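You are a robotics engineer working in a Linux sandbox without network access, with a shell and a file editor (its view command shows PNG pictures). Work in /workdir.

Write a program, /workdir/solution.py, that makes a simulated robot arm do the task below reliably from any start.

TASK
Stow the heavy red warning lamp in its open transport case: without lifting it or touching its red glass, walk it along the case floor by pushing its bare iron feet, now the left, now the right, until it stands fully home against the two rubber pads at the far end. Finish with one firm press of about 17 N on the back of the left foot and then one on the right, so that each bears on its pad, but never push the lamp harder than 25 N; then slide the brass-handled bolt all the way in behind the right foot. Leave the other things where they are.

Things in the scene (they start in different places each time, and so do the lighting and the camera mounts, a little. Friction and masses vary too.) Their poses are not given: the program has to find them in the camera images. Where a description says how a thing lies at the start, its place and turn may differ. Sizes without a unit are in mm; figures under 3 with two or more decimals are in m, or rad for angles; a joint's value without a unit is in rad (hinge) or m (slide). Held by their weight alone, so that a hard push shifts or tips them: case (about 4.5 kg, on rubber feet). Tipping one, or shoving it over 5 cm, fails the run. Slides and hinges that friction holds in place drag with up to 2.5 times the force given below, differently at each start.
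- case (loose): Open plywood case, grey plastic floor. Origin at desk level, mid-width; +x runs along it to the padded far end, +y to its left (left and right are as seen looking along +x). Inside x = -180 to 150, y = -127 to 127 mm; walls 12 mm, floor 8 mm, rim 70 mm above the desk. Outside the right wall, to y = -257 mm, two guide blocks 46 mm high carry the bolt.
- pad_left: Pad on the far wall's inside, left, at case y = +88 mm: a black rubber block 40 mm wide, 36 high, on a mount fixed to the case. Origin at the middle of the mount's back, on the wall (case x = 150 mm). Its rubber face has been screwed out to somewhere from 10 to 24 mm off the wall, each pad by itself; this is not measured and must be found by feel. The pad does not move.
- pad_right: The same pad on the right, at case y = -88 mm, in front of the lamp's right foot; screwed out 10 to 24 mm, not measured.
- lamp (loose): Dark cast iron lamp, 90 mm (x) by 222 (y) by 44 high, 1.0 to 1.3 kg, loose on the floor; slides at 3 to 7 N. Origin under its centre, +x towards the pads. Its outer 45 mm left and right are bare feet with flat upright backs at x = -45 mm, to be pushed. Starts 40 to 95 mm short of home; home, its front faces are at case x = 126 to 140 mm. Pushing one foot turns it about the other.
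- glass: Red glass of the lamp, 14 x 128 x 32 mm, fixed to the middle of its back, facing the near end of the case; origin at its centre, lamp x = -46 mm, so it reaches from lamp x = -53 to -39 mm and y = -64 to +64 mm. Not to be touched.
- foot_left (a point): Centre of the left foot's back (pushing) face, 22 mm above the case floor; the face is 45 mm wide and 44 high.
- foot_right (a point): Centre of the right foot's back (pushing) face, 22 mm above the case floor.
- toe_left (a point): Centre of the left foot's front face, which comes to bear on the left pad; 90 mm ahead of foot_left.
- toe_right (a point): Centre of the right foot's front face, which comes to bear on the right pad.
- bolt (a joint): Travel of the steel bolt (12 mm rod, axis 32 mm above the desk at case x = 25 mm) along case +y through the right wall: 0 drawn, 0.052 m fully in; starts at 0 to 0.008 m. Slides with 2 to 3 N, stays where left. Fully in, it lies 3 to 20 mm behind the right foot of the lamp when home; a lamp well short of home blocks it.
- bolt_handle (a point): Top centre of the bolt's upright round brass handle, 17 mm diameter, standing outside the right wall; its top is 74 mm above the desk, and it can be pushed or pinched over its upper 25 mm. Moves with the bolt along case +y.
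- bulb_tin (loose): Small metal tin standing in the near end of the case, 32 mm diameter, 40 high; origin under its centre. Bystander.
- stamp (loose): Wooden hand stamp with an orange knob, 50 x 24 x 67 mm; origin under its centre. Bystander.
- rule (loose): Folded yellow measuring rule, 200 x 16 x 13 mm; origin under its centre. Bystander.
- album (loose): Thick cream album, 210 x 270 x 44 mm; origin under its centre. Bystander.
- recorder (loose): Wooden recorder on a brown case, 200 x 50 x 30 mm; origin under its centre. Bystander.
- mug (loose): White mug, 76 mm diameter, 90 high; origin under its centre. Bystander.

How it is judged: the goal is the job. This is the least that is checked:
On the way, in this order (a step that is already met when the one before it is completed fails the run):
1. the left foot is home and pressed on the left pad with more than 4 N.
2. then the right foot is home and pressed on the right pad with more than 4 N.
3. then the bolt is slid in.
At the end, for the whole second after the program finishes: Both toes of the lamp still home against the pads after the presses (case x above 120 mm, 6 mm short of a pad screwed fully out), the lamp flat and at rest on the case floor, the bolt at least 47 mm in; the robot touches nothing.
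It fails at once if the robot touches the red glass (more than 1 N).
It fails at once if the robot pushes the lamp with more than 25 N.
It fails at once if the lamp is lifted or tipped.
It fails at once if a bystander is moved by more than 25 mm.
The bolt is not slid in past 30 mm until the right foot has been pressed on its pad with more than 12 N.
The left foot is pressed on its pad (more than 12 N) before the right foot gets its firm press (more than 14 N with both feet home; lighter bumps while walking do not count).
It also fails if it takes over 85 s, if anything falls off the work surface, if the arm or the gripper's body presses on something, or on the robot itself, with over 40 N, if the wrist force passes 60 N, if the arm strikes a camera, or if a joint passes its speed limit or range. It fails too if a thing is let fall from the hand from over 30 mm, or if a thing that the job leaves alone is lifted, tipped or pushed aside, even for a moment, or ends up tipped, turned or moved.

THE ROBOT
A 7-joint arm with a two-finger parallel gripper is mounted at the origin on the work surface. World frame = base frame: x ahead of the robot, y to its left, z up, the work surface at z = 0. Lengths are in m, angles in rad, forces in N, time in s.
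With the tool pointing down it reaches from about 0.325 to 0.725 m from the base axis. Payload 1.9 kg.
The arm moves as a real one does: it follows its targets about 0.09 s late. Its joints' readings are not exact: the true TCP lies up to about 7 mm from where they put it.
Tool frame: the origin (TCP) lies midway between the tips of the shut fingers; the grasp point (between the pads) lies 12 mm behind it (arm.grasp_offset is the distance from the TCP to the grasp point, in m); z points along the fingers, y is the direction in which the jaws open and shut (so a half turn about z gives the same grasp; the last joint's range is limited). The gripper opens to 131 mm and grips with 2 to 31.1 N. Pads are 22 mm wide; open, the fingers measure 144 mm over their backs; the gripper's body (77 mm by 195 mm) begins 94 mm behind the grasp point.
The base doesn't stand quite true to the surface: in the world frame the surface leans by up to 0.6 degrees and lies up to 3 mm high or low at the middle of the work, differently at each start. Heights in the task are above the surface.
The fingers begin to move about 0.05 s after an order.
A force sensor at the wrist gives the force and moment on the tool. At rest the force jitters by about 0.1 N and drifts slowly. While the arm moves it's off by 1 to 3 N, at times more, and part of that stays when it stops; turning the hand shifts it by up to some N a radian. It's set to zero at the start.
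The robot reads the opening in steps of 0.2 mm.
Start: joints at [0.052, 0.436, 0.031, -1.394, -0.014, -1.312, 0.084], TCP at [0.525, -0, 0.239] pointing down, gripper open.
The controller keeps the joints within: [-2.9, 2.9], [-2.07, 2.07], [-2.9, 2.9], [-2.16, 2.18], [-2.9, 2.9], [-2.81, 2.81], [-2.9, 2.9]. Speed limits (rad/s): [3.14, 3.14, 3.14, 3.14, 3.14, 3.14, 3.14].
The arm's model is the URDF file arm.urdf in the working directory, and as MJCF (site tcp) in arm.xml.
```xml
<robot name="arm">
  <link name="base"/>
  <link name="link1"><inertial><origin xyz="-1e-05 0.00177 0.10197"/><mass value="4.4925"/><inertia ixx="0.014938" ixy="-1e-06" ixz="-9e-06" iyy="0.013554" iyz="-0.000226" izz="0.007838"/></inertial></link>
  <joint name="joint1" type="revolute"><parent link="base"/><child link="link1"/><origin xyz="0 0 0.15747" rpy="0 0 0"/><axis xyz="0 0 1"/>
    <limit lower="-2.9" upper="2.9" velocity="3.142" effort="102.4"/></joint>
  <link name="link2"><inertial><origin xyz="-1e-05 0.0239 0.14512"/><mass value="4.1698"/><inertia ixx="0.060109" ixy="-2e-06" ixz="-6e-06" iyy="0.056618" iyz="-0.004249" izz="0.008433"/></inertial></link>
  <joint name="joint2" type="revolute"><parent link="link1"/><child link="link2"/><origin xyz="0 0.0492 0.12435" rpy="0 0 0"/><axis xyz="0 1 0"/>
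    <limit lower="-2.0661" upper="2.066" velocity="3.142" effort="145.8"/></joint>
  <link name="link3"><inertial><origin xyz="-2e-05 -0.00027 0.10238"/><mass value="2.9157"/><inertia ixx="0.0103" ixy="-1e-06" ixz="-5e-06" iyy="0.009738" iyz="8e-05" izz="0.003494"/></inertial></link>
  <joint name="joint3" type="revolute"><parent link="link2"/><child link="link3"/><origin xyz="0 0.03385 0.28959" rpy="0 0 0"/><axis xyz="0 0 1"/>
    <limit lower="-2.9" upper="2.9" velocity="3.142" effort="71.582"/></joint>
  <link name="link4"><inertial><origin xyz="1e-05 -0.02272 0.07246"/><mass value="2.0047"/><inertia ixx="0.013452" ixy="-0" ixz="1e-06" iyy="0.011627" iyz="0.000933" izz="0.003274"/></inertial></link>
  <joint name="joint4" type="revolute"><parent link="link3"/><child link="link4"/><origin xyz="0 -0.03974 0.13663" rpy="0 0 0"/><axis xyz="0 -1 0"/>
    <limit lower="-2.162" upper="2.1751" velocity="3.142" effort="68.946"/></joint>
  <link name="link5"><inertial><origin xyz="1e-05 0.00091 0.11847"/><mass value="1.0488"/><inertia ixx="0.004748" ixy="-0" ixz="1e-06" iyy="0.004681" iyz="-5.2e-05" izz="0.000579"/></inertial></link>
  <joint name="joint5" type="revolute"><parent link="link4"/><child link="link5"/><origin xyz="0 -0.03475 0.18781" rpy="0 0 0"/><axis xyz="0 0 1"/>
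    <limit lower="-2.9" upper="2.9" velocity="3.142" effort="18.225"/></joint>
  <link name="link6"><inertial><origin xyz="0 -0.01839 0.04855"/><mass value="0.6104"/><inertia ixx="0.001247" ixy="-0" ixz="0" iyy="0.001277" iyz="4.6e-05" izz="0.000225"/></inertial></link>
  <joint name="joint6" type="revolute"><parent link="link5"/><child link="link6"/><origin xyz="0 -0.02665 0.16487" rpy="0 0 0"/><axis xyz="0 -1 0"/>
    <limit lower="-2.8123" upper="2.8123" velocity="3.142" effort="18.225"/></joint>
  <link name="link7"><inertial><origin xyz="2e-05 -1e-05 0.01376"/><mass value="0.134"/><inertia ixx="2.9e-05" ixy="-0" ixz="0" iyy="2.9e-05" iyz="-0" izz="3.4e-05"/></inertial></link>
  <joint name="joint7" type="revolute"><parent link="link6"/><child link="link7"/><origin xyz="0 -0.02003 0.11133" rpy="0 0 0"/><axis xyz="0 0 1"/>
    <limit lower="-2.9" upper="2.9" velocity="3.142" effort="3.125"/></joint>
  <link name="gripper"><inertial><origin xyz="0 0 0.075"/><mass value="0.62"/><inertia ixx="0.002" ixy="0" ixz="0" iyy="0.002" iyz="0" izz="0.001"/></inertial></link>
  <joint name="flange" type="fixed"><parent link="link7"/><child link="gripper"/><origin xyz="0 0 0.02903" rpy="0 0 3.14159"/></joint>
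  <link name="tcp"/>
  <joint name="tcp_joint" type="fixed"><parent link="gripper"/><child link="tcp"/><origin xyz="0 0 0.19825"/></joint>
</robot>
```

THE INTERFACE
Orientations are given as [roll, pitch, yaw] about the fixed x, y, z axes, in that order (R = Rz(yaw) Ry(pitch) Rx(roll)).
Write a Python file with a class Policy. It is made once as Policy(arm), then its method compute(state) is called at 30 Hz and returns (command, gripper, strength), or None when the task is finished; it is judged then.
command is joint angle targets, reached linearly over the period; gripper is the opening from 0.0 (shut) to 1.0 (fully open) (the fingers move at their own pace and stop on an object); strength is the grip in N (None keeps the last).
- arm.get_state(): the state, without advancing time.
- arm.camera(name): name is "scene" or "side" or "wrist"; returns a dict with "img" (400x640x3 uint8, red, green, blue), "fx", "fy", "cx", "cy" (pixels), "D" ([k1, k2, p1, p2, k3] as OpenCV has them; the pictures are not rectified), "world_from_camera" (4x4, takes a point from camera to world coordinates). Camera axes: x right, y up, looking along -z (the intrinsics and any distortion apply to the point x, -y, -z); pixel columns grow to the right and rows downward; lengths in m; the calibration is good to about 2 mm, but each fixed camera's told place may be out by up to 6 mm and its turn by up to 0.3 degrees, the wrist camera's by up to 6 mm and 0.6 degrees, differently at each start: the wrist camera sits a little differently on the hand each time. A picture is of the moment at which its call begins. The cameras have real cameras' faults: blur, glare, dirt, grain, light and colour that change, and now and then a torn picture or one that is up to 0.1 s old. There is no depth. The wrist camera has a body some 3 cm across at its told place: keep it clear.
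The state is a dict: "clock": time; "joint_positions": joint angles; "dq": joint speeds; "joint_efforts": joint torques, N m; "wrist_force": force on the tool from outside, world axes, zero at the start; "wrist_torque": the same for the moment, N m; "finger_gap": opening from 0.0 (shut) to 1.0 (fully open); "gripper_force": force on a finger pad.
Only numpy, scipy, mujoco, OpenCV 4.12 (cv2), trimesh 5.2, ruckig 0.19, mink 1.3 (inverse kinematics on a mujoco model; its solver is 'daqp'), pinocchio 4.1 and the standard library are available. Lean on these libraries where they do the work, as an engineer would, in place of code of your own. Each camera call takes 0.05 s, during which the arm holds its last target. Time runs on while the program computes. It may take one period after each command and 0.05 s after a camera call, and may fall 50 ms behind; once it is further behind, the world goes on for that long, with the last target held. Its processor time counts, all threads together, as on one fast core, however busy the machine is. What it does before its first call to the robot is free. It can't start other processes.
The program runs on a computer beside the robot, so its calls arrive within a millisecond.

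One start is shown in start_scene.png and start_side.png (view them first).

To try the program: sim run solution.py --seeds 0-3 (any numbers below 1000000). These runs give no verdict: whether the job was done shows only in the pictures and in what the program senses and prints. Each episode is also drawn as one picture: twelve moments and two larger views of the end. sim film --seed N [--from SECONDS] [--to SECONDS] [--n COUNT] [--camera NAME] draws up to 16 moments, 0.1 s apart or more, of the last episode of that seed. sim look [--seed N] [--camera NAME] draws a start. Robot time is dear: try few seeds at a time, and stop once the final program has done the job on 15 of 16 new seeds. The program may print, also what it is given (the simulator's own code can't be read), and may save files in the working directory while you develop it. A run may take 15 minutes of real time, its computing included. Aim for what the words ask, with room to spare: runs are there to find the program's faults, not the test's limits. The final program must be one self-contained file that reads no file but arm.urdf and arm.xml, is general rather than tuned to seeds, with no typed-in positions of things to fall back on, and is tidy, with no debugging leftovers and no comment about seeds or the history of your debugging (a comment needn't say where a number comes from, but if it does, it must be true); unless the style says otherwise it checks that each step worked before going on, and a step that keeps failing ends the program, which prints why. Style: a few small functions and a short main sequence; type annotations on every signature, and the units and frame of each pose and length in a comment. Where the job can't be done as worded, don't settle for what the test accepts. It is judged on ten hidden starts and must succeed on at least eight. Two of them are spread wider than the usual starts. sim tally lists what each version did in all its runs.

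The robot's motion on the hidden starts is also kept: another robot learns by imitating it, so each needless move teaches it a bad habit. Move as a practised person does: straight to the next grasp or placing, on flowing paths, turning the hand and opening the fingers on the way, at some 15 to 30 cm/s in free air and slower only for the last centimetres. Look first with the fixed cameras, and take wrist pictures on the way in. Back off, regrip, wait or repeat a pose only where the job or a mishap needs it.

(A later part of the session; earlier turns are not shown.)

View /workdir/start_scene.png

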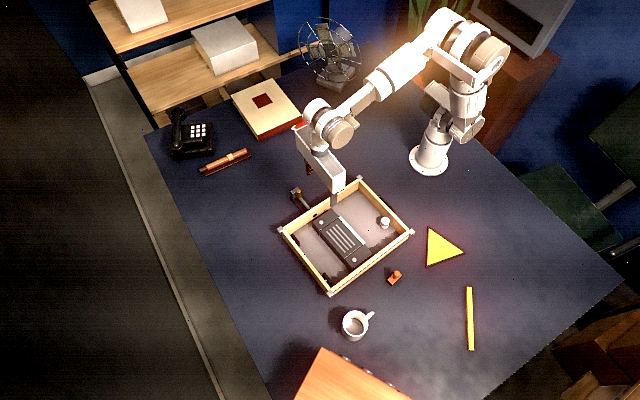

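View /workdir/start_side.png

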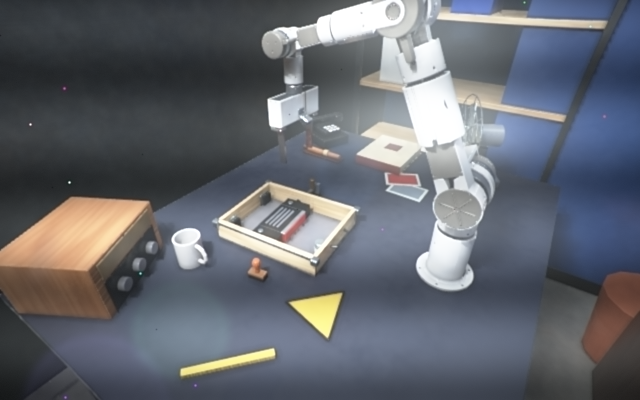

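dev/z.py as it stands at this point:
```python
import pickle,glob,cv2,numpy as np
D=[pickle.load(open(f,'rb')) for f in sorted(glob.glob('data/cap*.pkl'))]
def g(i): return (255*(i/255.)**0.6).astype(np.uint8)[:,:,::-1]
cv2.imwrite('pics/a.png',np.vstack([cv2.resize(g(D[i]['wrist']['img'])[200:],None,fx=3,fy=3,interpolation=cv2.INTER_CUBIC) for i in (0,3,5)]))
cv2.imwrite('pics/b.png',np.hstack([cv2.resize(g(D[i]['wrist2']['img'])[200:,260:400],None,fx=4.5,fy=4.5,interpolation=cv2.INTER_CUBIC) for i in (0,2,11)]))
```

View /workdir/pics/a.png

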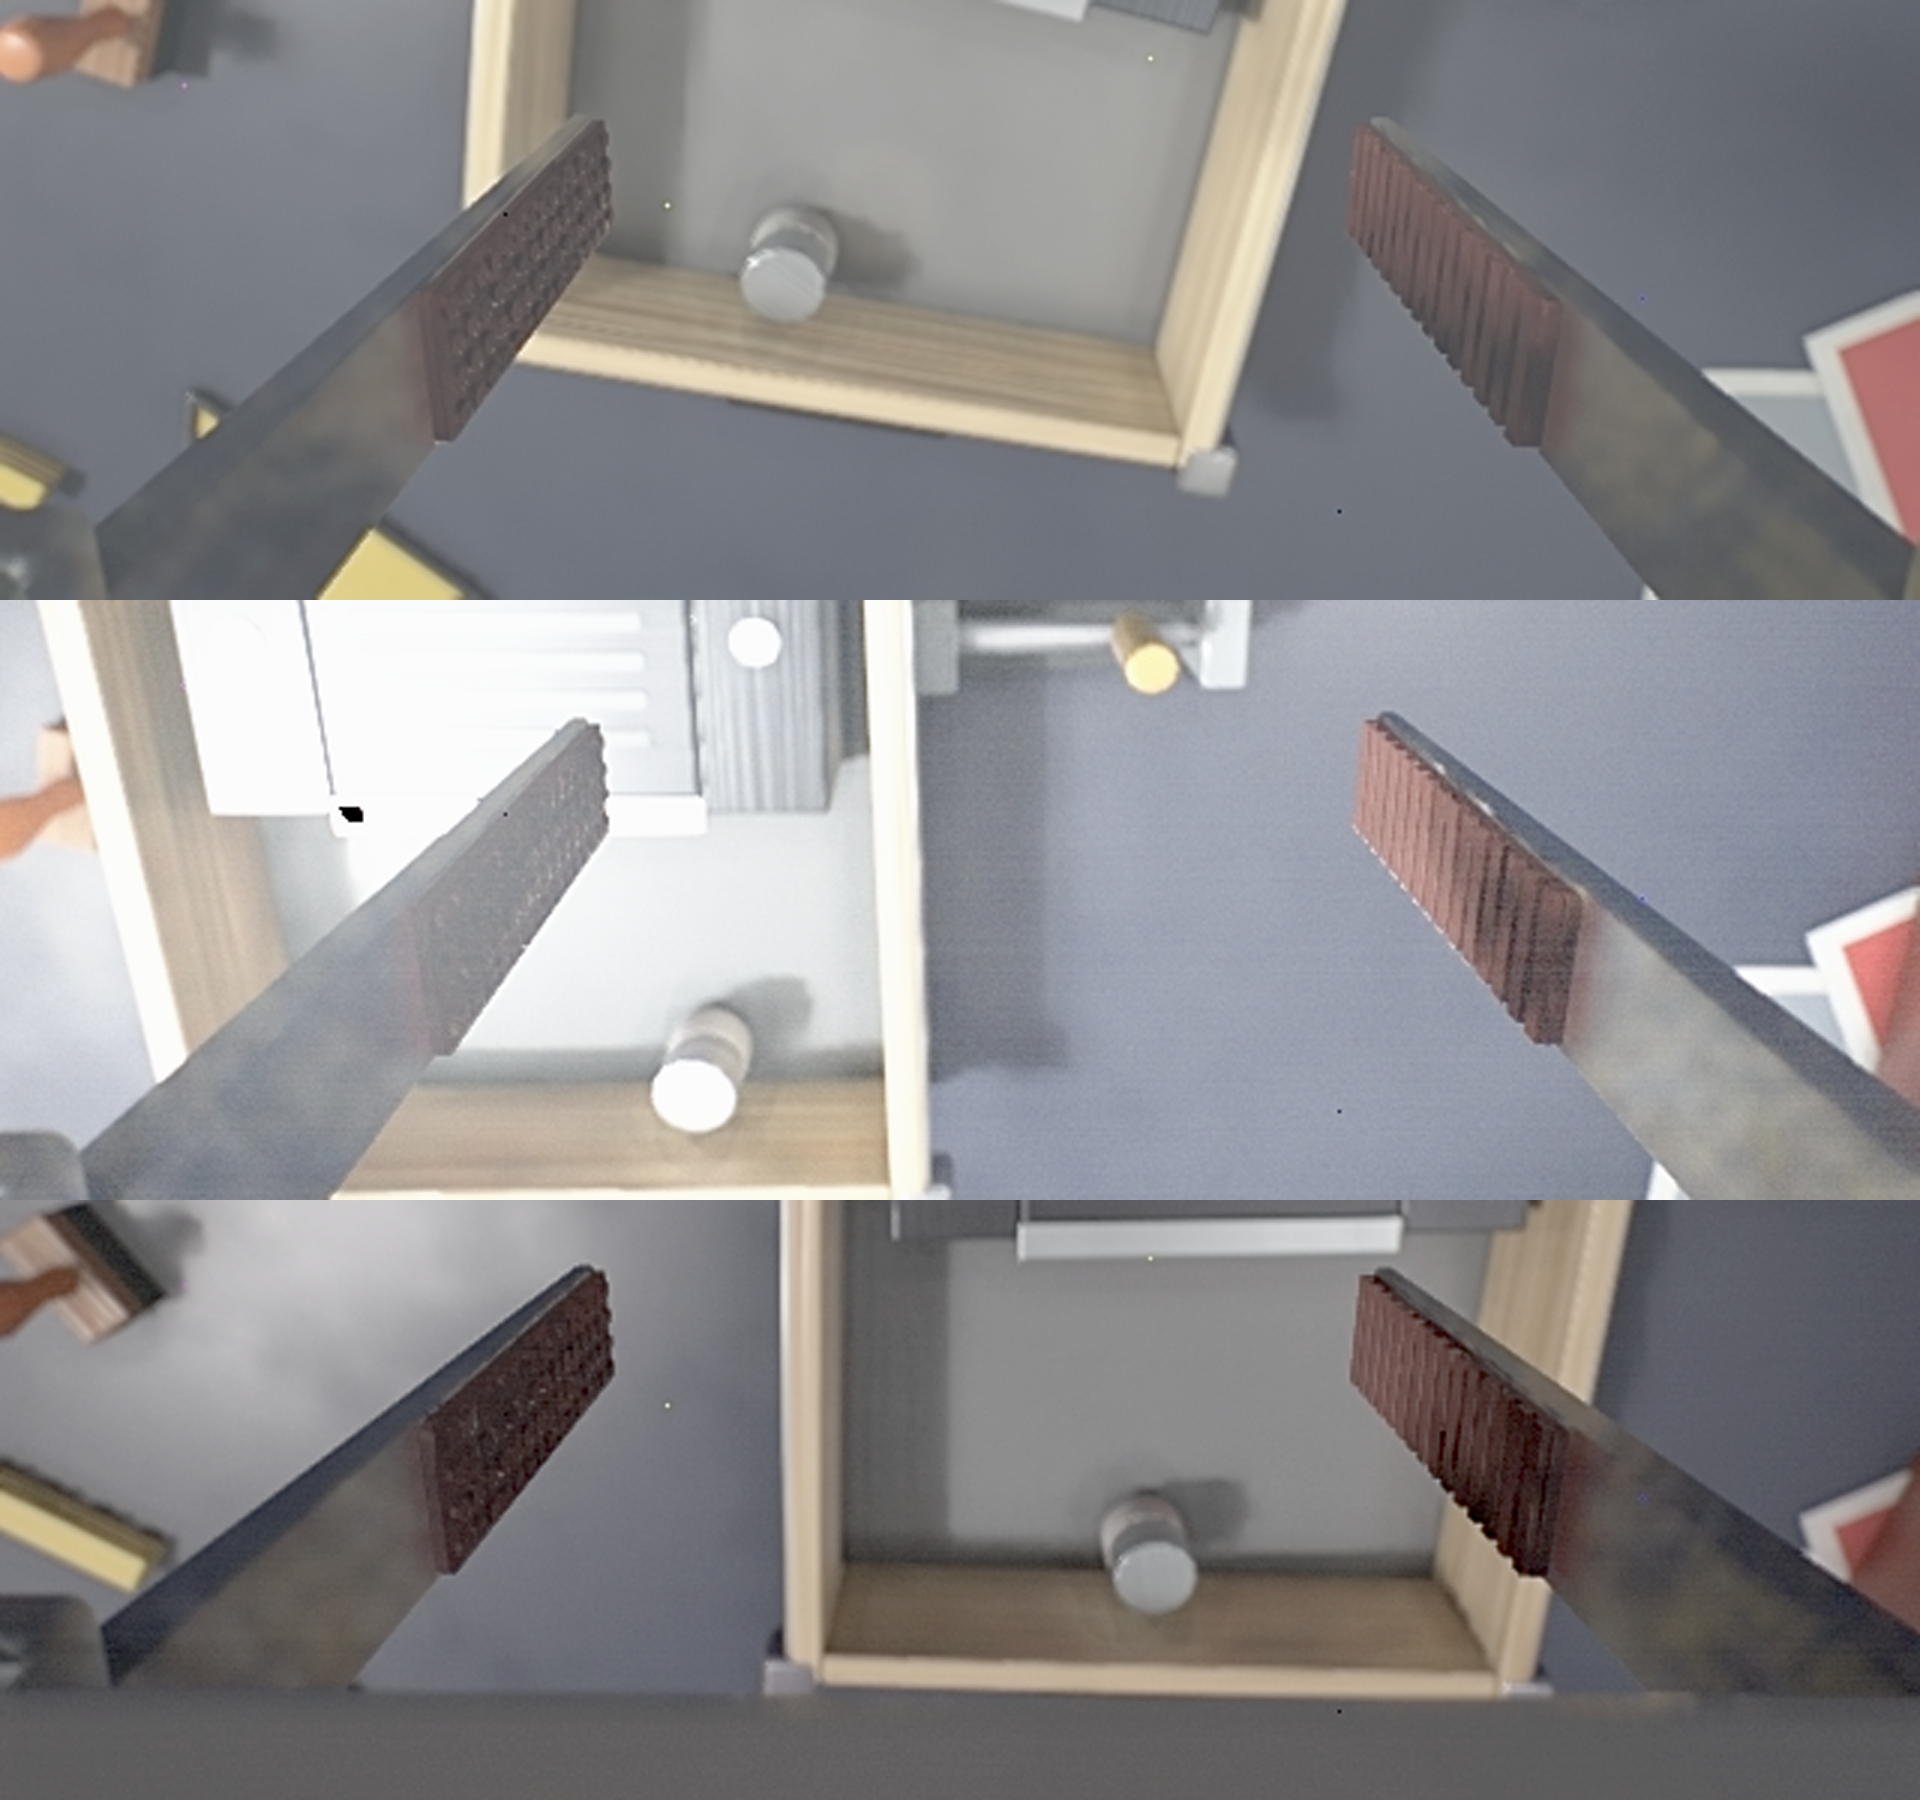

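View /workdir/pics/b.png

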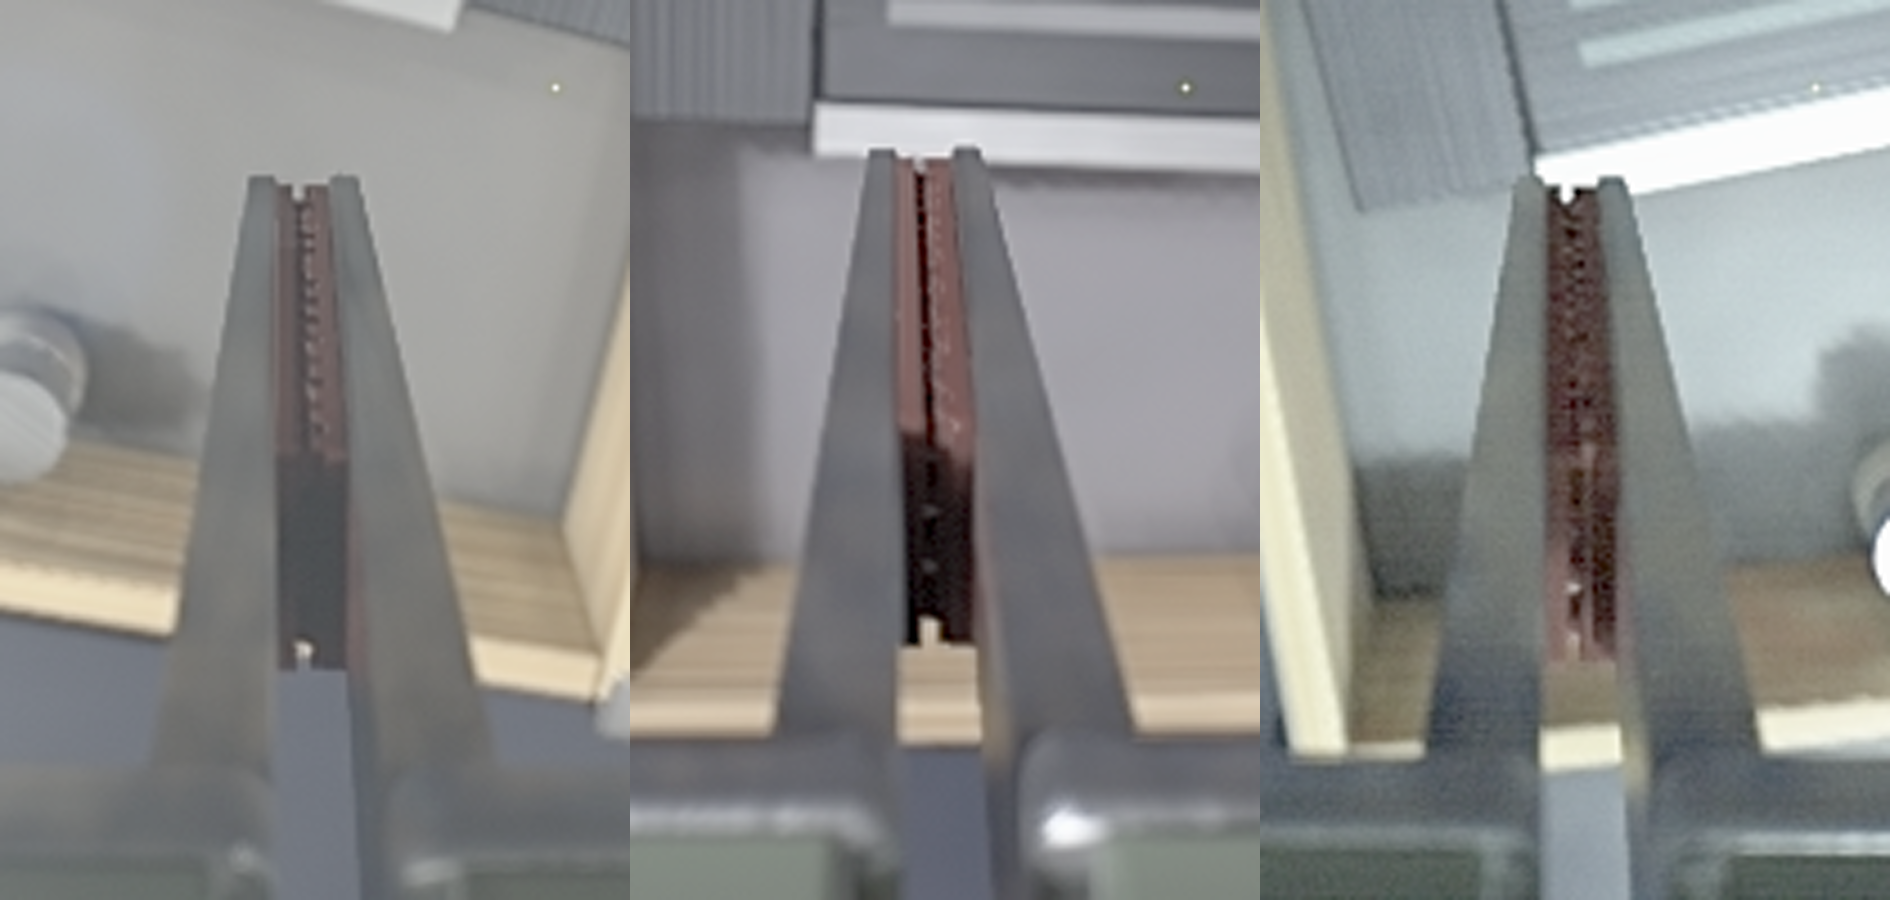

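```bash
cd /workdir; cat > dev/g.py <<'E'
import pickle,glob,cv2,numpy as np,mujoco
np.set_printoptions(precision=4,suppress=True,linewidth=200)
D=[pickle.load(open(f,'rb')) for f in sorted(glob.glob('data/cap*.pkl'))]
m=mujoco.MjModel.from_xml_path('arm.xml');dd=mujoco.MjData(m)
def fk(q):
    dd.qpos[:]=q;mujoco.mj_kinematics(m,dd);T=np.eye(4);T[:3,:3]=dd.site_xmat[0].reshape(3,3);T[:3,3]=dd.site_xpos[0];return T
print(fk(D[0]['state']['joint_positions']),D[0]['state']['finger_gap'])
for d in D[:3]: print(np.linalg.inv(fk(d['state']['joint_positions']))@d['wrist']['world_from_camera'])
c=D[0]['wrist'];TC=np.linalg.inv(fk(D[0]['state']['joint_positions']))@c['world_from_camera']
def bp(u,v,ax,val):
    K=np.array([[c['fx'],0,c['cx']],[0,c['fy'],c['cy']],[0,0,1]])
    n=cv2.undistortPoints(np.array([[[u,v]]],float),K,np.array(c['D']))[0,0]
    r=TC[:3,:3]@[n[0],-n[1],-1];o=TC[:3,3];return (o+r*(val-o[ax])/r[ax])*1000
for u,v in [(602,122),(612,222),(452,438),(437,296),(578,116),(100,528),(325,595)]: print(u,v,bp((u-1)/3,200+(v-1)/3,1,.0655),bp((u-1)/3,200+(v-1)/3,1,-.0655))
for u,v in [(1355,126),(1348,230),(1515,444),(1540,298),(1385,118),(1915,545)]: print(u,v,bp((u-1)/3,200+(v-1)/3,1,.0655),bp((u-1)/3,200+(v-1)/3,1,-.0655))
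# mean picture
I=np.median([np.log(d['wrist']['img']+8.) for d in D],0)
E
python dev/g.py
```

```text
[[ 0.9999  0.001  -0.0158  0.5219]
 [ 0.001  -1.      0.0014  0.0012]
 [-0.0158 -0.0014 -0.9999  0.2313]
 [ 0.      0.      0.      1.    ]] 1.0001143118427067
[[-0.001   0.9718  0.2358  0.0694]
 [ 1.      0.0009  0.0004 -0.0019]
 [ 0.0002  0.2358 -0.9718 -0.178 ]
 [ 0.      0.      0.      1.    ]]
[[-0.0009  0.9718  0.2358  0.0694]
 [ 1.      0.0008  0.0004 -0.0019]
 [ 0.0002  0.2358 -0.9718 -0.178 ]
 [ 0.      0.      0.      1.    ]]
[[-0.001   0.9718  0.236   0.0694]
 [ 1.      0.0009  0.0004 -0.0019]
 [ 0.0002  0.236  -0.9718 -0.1779]
 [ 0.      0.      0.      1.    ]]
602 122 [ 137.7931   65.5    -367.3253] [  4.8036 -65.5      0.6558]
612 222 [ 158.3789   65.5    -367.9586] [-14.6237 -65.5      1.2535]
452 438 [ 157.9502   65.5    -300.7886] [-14.219  -65.5    -62.1362]
437 296 [ 137.7846   65.5    -301.7985] [  4.8117 -65.5    -61.1832]
578 116 [ 132.4719   65.5    -355.655 ] [  9.8254 -65.5    -10.3577]
100 528 [ 128.6115   65.5    -248.9925] [  13.4685  -65.5    -111.0174]
325 595 [ 156.3691   65.5    -272.2234] [-12.7269 -65.5    -89.0939]
1355 126 [ 5.7293 65.5    -4.2625] [ 129.4351  -65.5    -341.9743]
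1348 230 [-13.0945  65.5     -5.5325] [ 147.1995  -65.5    -340.7758]
1515 444 [-13.4458  65.5    -64.5177] [ 147.531   -65.5    -285.1102]
1540 298 [  6.7143  65.5    -65.3184] [ 128.5055  -65.5    -284.3545]
1385 118 [ 11.5143  65.5    -16.4162] [ 123.9756  -65.5    -330.5046]
1915 545 [  14.3128   65.5    -113.7177] [ 121.3347  -65.5    -238.6791]
```

```bash
cd /workdir; cat > dev/r.py <<'E'
exec(open('dev/g.py').read().split('print(fk')[0])
def proj(c,P):
    T=np.linalg.inv(c['world_from_camera']);p=(P@T[:3,:3].T+T[:3,3])*[1,-1,-1]
    K=np.array([[c['fx'],0,c['cx']],[0,c['fy'],c['cy']],[0,0,1]])
    x,y=p[:,0]/p[:,2],p[:,1]/p[:,2];r=x*x+y*y;k=c['D'];f=1+k[0]*r+k[1]*r*r+k[4]*r**3
    return np.c_[c['fx']*x*f+c['cx'],c['fy']*y*f+c['cy']]
out=[]
for i,z in ((2,.052),(2,.072)):
    c=D[i]['wrist2']
    X,Y=np.meshgrid(np.arange(.70,.30,-.0004),np.arange(.13,-.35,-.0004),indexing='ij')
    uv=proj(c,np.c_[X.ravel(),Y.ravel(),np.full(X.size,z)]).astype(np.float32).reshape(*X.shape,2)
    out.append(cv2.remap(c['img'],uv,None,cv2.INTER_CUBIC))
cv2.imwrite('pics/a.png',(255*(out[0]/255.)**.7).astype(np.uint8)[:,:,::-1])
E
python dev/r.py
```

View /workdir/pics/a.png

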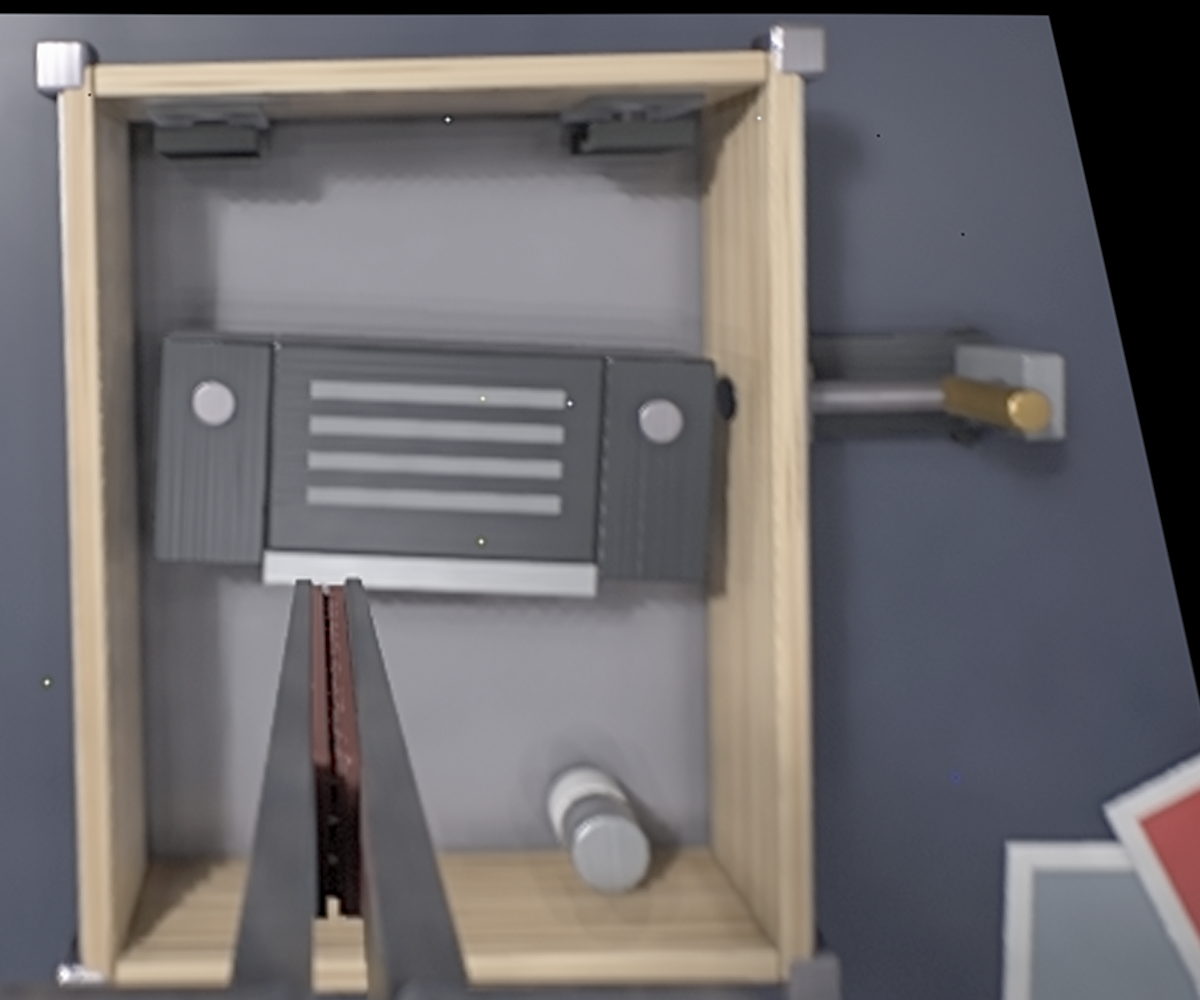

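```bash
cd /workdir; cat > dev/vis.py <<'E'
from __future__ import annotations

from dataclasses import dataclass
from typing import Any, Callable, Generator, Optional, Sequence

import cv2
import mink
import mujoco
import numpy as np
from scipy.optimize import least_squares
from scipy.spatial.transform import Rotation

cv2.setNumThreads(1)
Array = np.ndarray

RIM_Z = 0.070
FLOOR_Z = 0.008
LAMP_TOP = 0.044
# ---------------------------------------------------------------- geometry

def pose(x: float, y: float, z: float, yaw: float = 0.0, pitch: float = 0.0, roll: float = 0.0) -> Array:
    """4x4 pose from a position (m) and turns (rad) about the fixed z, y and x axes."""
    matrix = np.eye(4)
    matrix[:3, :3] = Rotation.from_euler("xyz", [roll, pitch, yaw]).as_matrix()
    matrix[:3, 3] = x, y, z
    return matrix


def carry(frame: Array, points: Array | Sequence) -> Array:
    """Points (m) given in a frame, expressed in the frame's parent."""
    return np.asarray(points) @ frame[:3, :3].T + frame[:3, 3]


def yaw_of(frame: Array) -> float:
    """Turn (rad) of a frame's x axis about its parent's z axis."""
    return float(np.arctan2(frame[1, 0], frame[0, 0]))


def line(start: Sequence[float], end: Sequence[float], pitch: float) -> Array:
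    """Edge samples about `pitch` apart, as rows of point (m) and unit direction."""
    step = np.subtract(end, start)
    count = max(1, round(np.linalg.norm(step) / pitch))
    points = start + np.outer((np.arange(count) + 0.5) / count, step)
    return np.c_[points, np.tile(step / np.linalg.norm(step), (count, 1))]


def loop(corners: Sequence, pitch: float) -> Array:
    """Edge samples round a polygon (m)."""
    return np.vstack([line(a, b, pitch) for a, b in zip(corners, np.roll(corners, -1, axis=0))])


def patch(x0: float, x1: float, y0: float, y1: float, z: float, pitch: float) -> Array:
    """Edges of a level rectangle (m): bright inside, or dark inside if y0 > y1."""
    return loop([(x0, y0, z), (x1, y0, z), (x1, y1, z), (x0, y1, z)], pitch)


def disc(x: float, y: float, z: float, radius: float) -> Array:
    """Edges of a level, bright disc (m)."""
    angle = np.linspace(0, 2 * np.pi, 16, endpoint=False)
    cos, sin, one = np.cos(angle), np.sin(angle), np.ones(16)
    return np.c_[x + radius * cos, y + radius * sin, z * one, -sin, cos, 0 * one]


@dataclass
class Outline:
    edges: Array
    tint: tuple[float, float, float]


CASE = Outline(np.vstack([patch(-0.192, 0.162, -0.139, 0.139, RIM_Z, 0.006),
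                          patch(-0.180, 0.150, 0.127, -0.127, RIM_Z, 0.012)]), (1.5, 0.3, -1.3))
LAMP = Outline(np.vstack([patch(x - 0.0035, x + 0.0035, -0.05, 0.05, LAMP_TOP, 0.004) for x in (-0.017, -0.003, 0.011, 0.025)]
               + [disc(0.018, y, LAMP_TOP, 0.008) for y in (-0.0885, 0.0885)]
               + [patch(-0.053, -0.039, -0.066, 0.066, LAMP_TOP, 0.004)]), (0.3, 0.4, 0.3))
PADS = Outline(np.vstack([loop([(-0.0097 * s, 0.0655 * s, 0), (-0.0097 * s, 0.0655 * s, -0.061), (0.0097 * s, 0.0655 * s, -0.061), (0.0097 * s, 0.0655 * s, 0)][::-1], 0.002) for s in (1, -1)]), (2., -2., 0.))
HANDLE = Outline(disc(0, 0, 0, .0085), (1.5, 0.5, -1.3))


class View:
    def __init__(self, shot: dict[str, Any]) -> None:
        self.image = cv2.log(cv2.GaussianBlur(cv2.medianBlur(shot["img"], 3).astype(np.float32), (0, 0), 0.6) + 12.0) if 0 else cv2.log(cv2.GaussianBlur(shot["img"].astype(np.float32), (0, 0), 0.7) + 12.0)
        self.focal = np.array([shot["fx"], shot["fy"]])
        self.centre = np.array([shot["cx"], shot["cy"]])
        self.distortion = shot["D"]
        self.camera = np.array(shot["world_from_camera"])

    def project(self, points: Array) -> Array:
        local = (points - self.camera[:3, 3]) @ self.camera[:3, :3]
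        depth = np.maximum(-local[:, 2], 1e-3)
        x, y = np.clip(local[:, 0] / depth, -1.1, 1.1), np.clip(-local[:, 1] / depth, -1.1, 1.1)
        k1, k2, p1, p2, k3 = self.distortion
        r2 = x * x + y * y
        gain = 1 + r2 * (k1 + r2 * (k2 + r2 * k3)) + 2 * (p1 * y + p2 * x)
        return np.c_[x * gain + p2 * r2, y * gain + p1 * r2] * self.focal + self.centre

    def sample(self, pixels: Array, tint: Sequence[float]) -> Array:
        colours = cv2.remap(self.image, pixels.astype(np.float32), None, cv2.INTER_LINEAR, borderValue=(np.nan,) * 3)
        return colours @ np.float32(tint)


def search(views: Sequence[View], outline: Outline, around: Array, reach: tuple[float, float], yaws: Array, cell: float) -> Array:
    radius = np.linalg.norm(outline.edges[:, :2], axis=1).max()
    half = int(radius / cell) + 2
    xs, ys = (cell * np.arange(-n, n + 1) for n in (half + int(r / cell) for r in reach))
    grid = np.stack(np.meshgrid(xs, ys, outline.edges[0, 2], indexing="ij"), -1).reshape(-1, 3)
    field = np.zeros((len(xs), len(ys), 2), np.float32)
    for view in views:
        plan = view.sample(view.project(carry(around, grid)).reshape(len(xs), len(ys), 2), outline.tint)
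        slope = np.nan_to_num(np.dstack(np.gradient(plan)))
        field += slope / (np.linalg.norm(slope, axis=2, keepdims=True) + 0.05)
    field = cv2.GaussianBlur(field, (0, 0), 0.7)
    best, found = -np.inf, around
    for yaw in yaws:
        turn = pose(0, 0, 0, yaw)
        cells = np.rint(carry(turn, outline.edges[:, :3])[:, :2] / cell).astype(int) + half
        normals = np.cross([0, 0, 1], carry(turn, outline.edges[:, 3:]))[:, :2]
        score = sum(field[i:i + len(xs) - 2 * half, j:j + len(ys) - 2 * half] @ n for (i, j), n in zip(cells, normals.astype(np.float32)))
        i, j = np.unravel_index(score.argmax(), score.shape)
        if score[i, j] > best:
            best, found = score[i, j], around @ pose(xs[i + half], ys[j + half], 0, yaw)
    return found


def find_edges(view: View, outline: Outline, frame: Array, reach: int) -> tuple[Array, Array, Array]:
    points, along = outline.edges[:, :3], outline.edges[:, 3:]
    pixels = view.project(carry(frame, points))
    tangent = view.project(carry(frame, points + 1e-3 * along)) - pixels
    normal = tangent[:, ::-1] * [1, -1] / (np.linalg.norm(tangent, axis=1, keepdims=True) + 1e-9)
    offsets = np.arange(-reach - 1, reach + 1.1, 0.5)
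    profile = view.sample(pixels[:, None] + offsets[:, None] * normal[:, None], outline.tint)
    rise = np.nan_to_num(profile[:, 2:] - profile[:, :-2])
    rows, peak = np.arange(len(rise)), rise[:, 1:-1].argmax(axis=1) + 1
    before, at, after = (rise[rows, peak + k] for k in (-1, 0, 1))
    seen = (at > 0.02) & (at > before) & (at > after)
    offset = offsets[peak + 1] + 0.25 * (after - before) / np.maximum(2 * at - before - after, 1e-6)
    return points[seen], normal[seen], ((pixels * normal).sum(axis=1) + offset)[seen]


def refine(views: Sequence[View], outline: Outline, guess: Array, spread: Sequence[float], reaches: Sequence[int]) -> tuple[Array, float]:
    free = np.diag(spread)[np.nonzero(spread)]
    shift = np.zeros(len(free))

    def misfit(shift: Array) -> Array:
        frame = guess @ pose(*shift @ free)
        errors = [(view.project(carry(frame, points)) * normal).sum(axis=1) - where for view, (points, normal, where) in zip(views, found)]
        return np.concatenate(errors + [shift])

    for reach in reaches:
        found = [find_edges(view, outline, guess @ pose(*shift @ free), reach) for view in views]
        result = least_squares(misfit, shift, loss="cauchy", f_scale=reach / 4, max_nfev=6)
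        shift = result.x
    support = np.sum(np.abs(result.fun[:-len(free)]) < 0.7) / len(outline.edges)
    return guess @ pose(*shift @ free), float(support)
E
cat > dev/t1.py <<'E'
exec(open('dev/g.py').read().split('print(fk')[0])
import sys,time;sys.path.insert(0,'dev')
from vis import *
def draw(img,v,o,f,s=2):
    for u in v.project(carry(f,o.edges[:,:3])): cv2.circle(img,tuple(np.rint((u+.5)*s-.5).astype(int).tolist()),1,(0,255,0),-1)
def show(f): return np.r_[f[:3,3]*1000,np.degrees(Rotation.from_matrix(f[:3,:3]).as_euler('xyz'))].round(1)
out=[];offs=[]
for d in D:
    t=time.time()
    V=[View(d[k]) for k in ('scene','side','wrist')];w=V[2]
    T=fk(d['state']['joint_positions'])
    F,sf=refine([w],PADS,T,[.004]*3+[0,0,0],(14,8,4,2))
    offs.append(show(np.linalg.inv(T)@F)[:3])
    img=cv2.resize(d['wrist']['img'][:,:,::-1],None,fx=1,fy=1).copy();draw(img,w,PADS,F,1)
    w.camera=T@np.linalg.inv(F)@w.camera
    t1=time.time()
    C=search(V[:2],CASE,pose(.525,0,0),(.2,.3),np.radians(np.arange(-45,46,3)),.005)
    t2=time.time()
    Cs=[refine([v],CASE,C,[.01,.01,.006,.03,.008,.008],r) for v,r in zip(V,((5,3,2),(5,3,2),(14,7,3,2)))]
    draw(img,w,CASE,Cs[2][0],1)
    for v,c in zip(V,Cs): v.camera=np.linalg.inv(c[0])@v.camera
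    t3=time.time()
    L=search([V[0],w],LAMP,pose(.03,0,FLOOR_Z),(.08,.02),np.radians(np.arange(-15,16,2.5)),.002)
    Ls=[refine([v],LAMP,L,[.005,.005,0,.03,0,0],(3,2)) for v in V]
    draw(img,w,LAMP,Ls[2][0],1);out.append(img)
    print('fing',offs[-1],round(sf,2),'coarse',show(C),np.diff([t,t1,t2,t3,time.time()]))
    for c,l in zip(Cs,Ls): print('   ',show(c[0]),round(c[1],2),'  L',show(l[0])[[0,1,5]],round(l[1],2))
print(np.mean(offs,0),np.std(offs,0))
cv2.imwrite('pics/a.png',np.vstack([np.hstack(out[i:i+3]) for i in range(0,12,3)]))
E
python dev/t1.py
```

View /workdir/pics/a.png

```text
fing [-5.7 -1.6 11.5] 0.14 coarse [550.  50.   0.   0.   0.  -9.] [0.1628 0.4686 0.1895 0.1726]
    [547.4  57.7  26.   -0.2   0.   -9.2] 0.58   L [ 21.6 -15.9  -4.6] 0.95
    [504.1  86.7  45.4  -1.7   1.7 -11.6] 0.54   L [ 21.9 -12.9  -5.8] 0.42
    [542.7  44.7  -2.2  -0.    0.1 -10.4] 0.18   L [ 18.2 -15.2  -4.5] 0.35
fing [-0.6  0.5  0.9] 0.14 coarse [555.  40.   0.   0.   0.  12.] [0.1008 0.3652 0.1999 0.1702]
    [570.5  56.8  49.6  -3.2  -1.7  11. ] 0.66   L [ 10.1 -10.9  -0.5] 0.8
    [538.8  39.2   8.2  -0.9   1.2   9.3] 0.56   L [11.4 -1.3 -0.6] 0.83
    [545.6  30.9  -6.3  -3.4   4.2  11.6] 0.39   L [12.7 -6.6 -2.8] 0.56
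fing [-2.6 -0.8  1.7] 0.19 coarse [515. -15.   0.   0.   0.   3.] [0.0773 0.3608 0.2478 0.2213]
    [523.7   1.9  41.3   0.2   0.2   1.8] 0.65   L [  3.9 -18.9  -3.3] 0.86
    [490.5 -11.8  21.7   0.4  -1.5   2.6] 0.54   L [  9.2 -18.4  -3.8] 0.61
    [513.1 -16.8   5.8   0.   -1.2   1.3] 0.35   L [  8.5 -21.7  -3.7] 0.71
fing [-1.7 -2.9 -0.6] 0.16 coarse [460. 175.   0.   0.   0.   3.] [0.0756 0.375  0.265  0.2407]
    [478.9 184.   58.7  -1.4  -0.8   1.8] 0.67   L [ 9.  -4.1 -0.6] 0.82
    [446.  178.7   9.6   0.    0.4   1.5] 0.6   L [14.5  1.2 -0.9] 0.88
    [462.1 170.3  -5.2  -0.4  -0.3   1. ] 0.31   L [ 7.8 -7.9 -0.6] 0.15
fing [-1.8 -0.6  5. ] 0.27 coarse [510.  60.   0.   0.   0.  -9.] [0.0882 0.4432 0.2369 0.1961]
    [516.6  85.4  32.5  -0.1   0.2  -9.4] 0.68   L [20.9 -7.7 -3.5] 0.78
    [503.8  64.5   7.   -1.    0.5  -9.7] 0.51   L [17.9  0.5 -3.7] 0.56
    [515.   50.8   6.6  -0.2  -0.3 -10.1] 0.46   L [23.2 -1.3 -3.3] 0.96
fing [ 6.6 -0.5 -0.5] 0.19 coarse [515. -55.   0.   0.   0.   0.] [0.08   0.3767 0.2274 0.1957]
    [521.1 -51.3  11.4  -3.7  -3.1   0.3] 0.55   L [ 17.7 -22.2   3.5] 0.92
    [494.  -50.7  14.3  -0.3   0.7  -2.1] 0.57   L [25.4 -3.6  3.4] 0.66
    [502.7 -49.7  -4.7   0.3   1.5  -2. ] 0.34   L [ 25.2 -16.1   3. ] 0.7
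fing [-2.4 -0.3  2. ] 0.15 coarse [505. 140.   0.   0.   0.  -3.] [0.1017 0.4601 0.2639 0.2618]
    [509.9 147.3  27.1   3.2   1.   -4.5] 0.56   L [28.5 -2.7  3.2] 1.0
    [486.6 160.5  22.3  -0.2   0.8  -5. ] 0.59   L [29.5 -5.8  4.1] 0.78
    [504.6 131.8  10.8   0.8   0.2  -4.9] 0.67   L [31.  -3.4  3.2] 0.84
fing [-1.1 -1.5 -2.9] 0.38 coarse [475.  -5.   0.   0.   0.   9.] [0.0917 0.492  0.249  0.2606]
    [491.4  29.7  66.2  -1.5  -1.7   9.7] 0.55   L [14.2 -6.5  4.7] 0.81
    [455.5  21.9  22.5  -0.6   0.2   8.9] 0.6   L [21.3 -5.9  4.7] 0.89
    [473.5 -13.9   3.2   0.   -0.5   8.8] 0.58   L [21.8 -4.2  4.5] 0.91
fing [-1.6  4.4 -4.6] 0.18 coarse [520. -10.   0.   0.   0.   9.] [0.0848 0.395  0.2117 0.1619]
    [536.9  10.6  33.6   1.8   0.4   9.7] 0.62   L [32.4  3.  -1.1] 0.62
    [501.4   7.   15.2  -1.    0.8   9.7] 0.58   L [25.9  3.  -1. ] 0.8
    [518.2  -4.4  -0.2  -0.4  -0.5   9.4] 0.66   L [26.9  5.6 -1.4] 0.96
fing [5.9 2.  1.4] 0.21 coarse [515. -30.   0.   0.   0.   6.] [0.0686 0.3811 0.2507 0.2129]
    [518.5 -28.1   5.6  -3.4  -1.3   6.9] 0.69   L [ 27.9 -12.8   5.1] 0.61
    [494.5 -26.    4.3  -0.5   0.6   6.1] 0.64   L [ 27.1 -14.7   4. ] 0.58
    [503.3 -34.1   4.3  -0.7  -0.1   5.7] 0.33   L [ 25.9 -22.3   4.3] 0.89
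fing [-3.6 -2.1  2.7] 0.22 coarse [570. -45.   0.   0.   0.  -9.] [0.0747 0.412  0.223  0.1941]
    [573.3 -38.5  21.2   2.1   1.2  -8.5] 0.5   L [18.1 -1.3  3.6] 0.98
    [558.9 -27.   12.8   0.    0.7  -8.3] 0.59   L [17.1 -4.4  3.8] 0.49
    [571.5 -55.5   5.2   0.    0.3  -8.7] 0.52   L [18.6 -4.7  3.6] 0.86
fing [1.9 1.7 3.3] 0.26 coarse [515. -30.   0.   0.   0.   9.] [0.0569 0.4583 0.2867 0.2746]
    [518.2 -28.9   0.1  -3.4  -0.8   8.7] 0.64   L [ -1.  -19.8   5.8] 0.92
    [511.2 -29.4   9.1  -1.5   0.2   7.4] 0.57   L [ 8.4 -3.1  4.9] 0.83
    [501.4 -31.   -4.6  -0.8   2.6   7.3] 0.38   L [  6.9 -22.3   4.8] 0.87
[-0.5583 -0.1417  1.6583] [3.4937 1.9414 3.8973]
```

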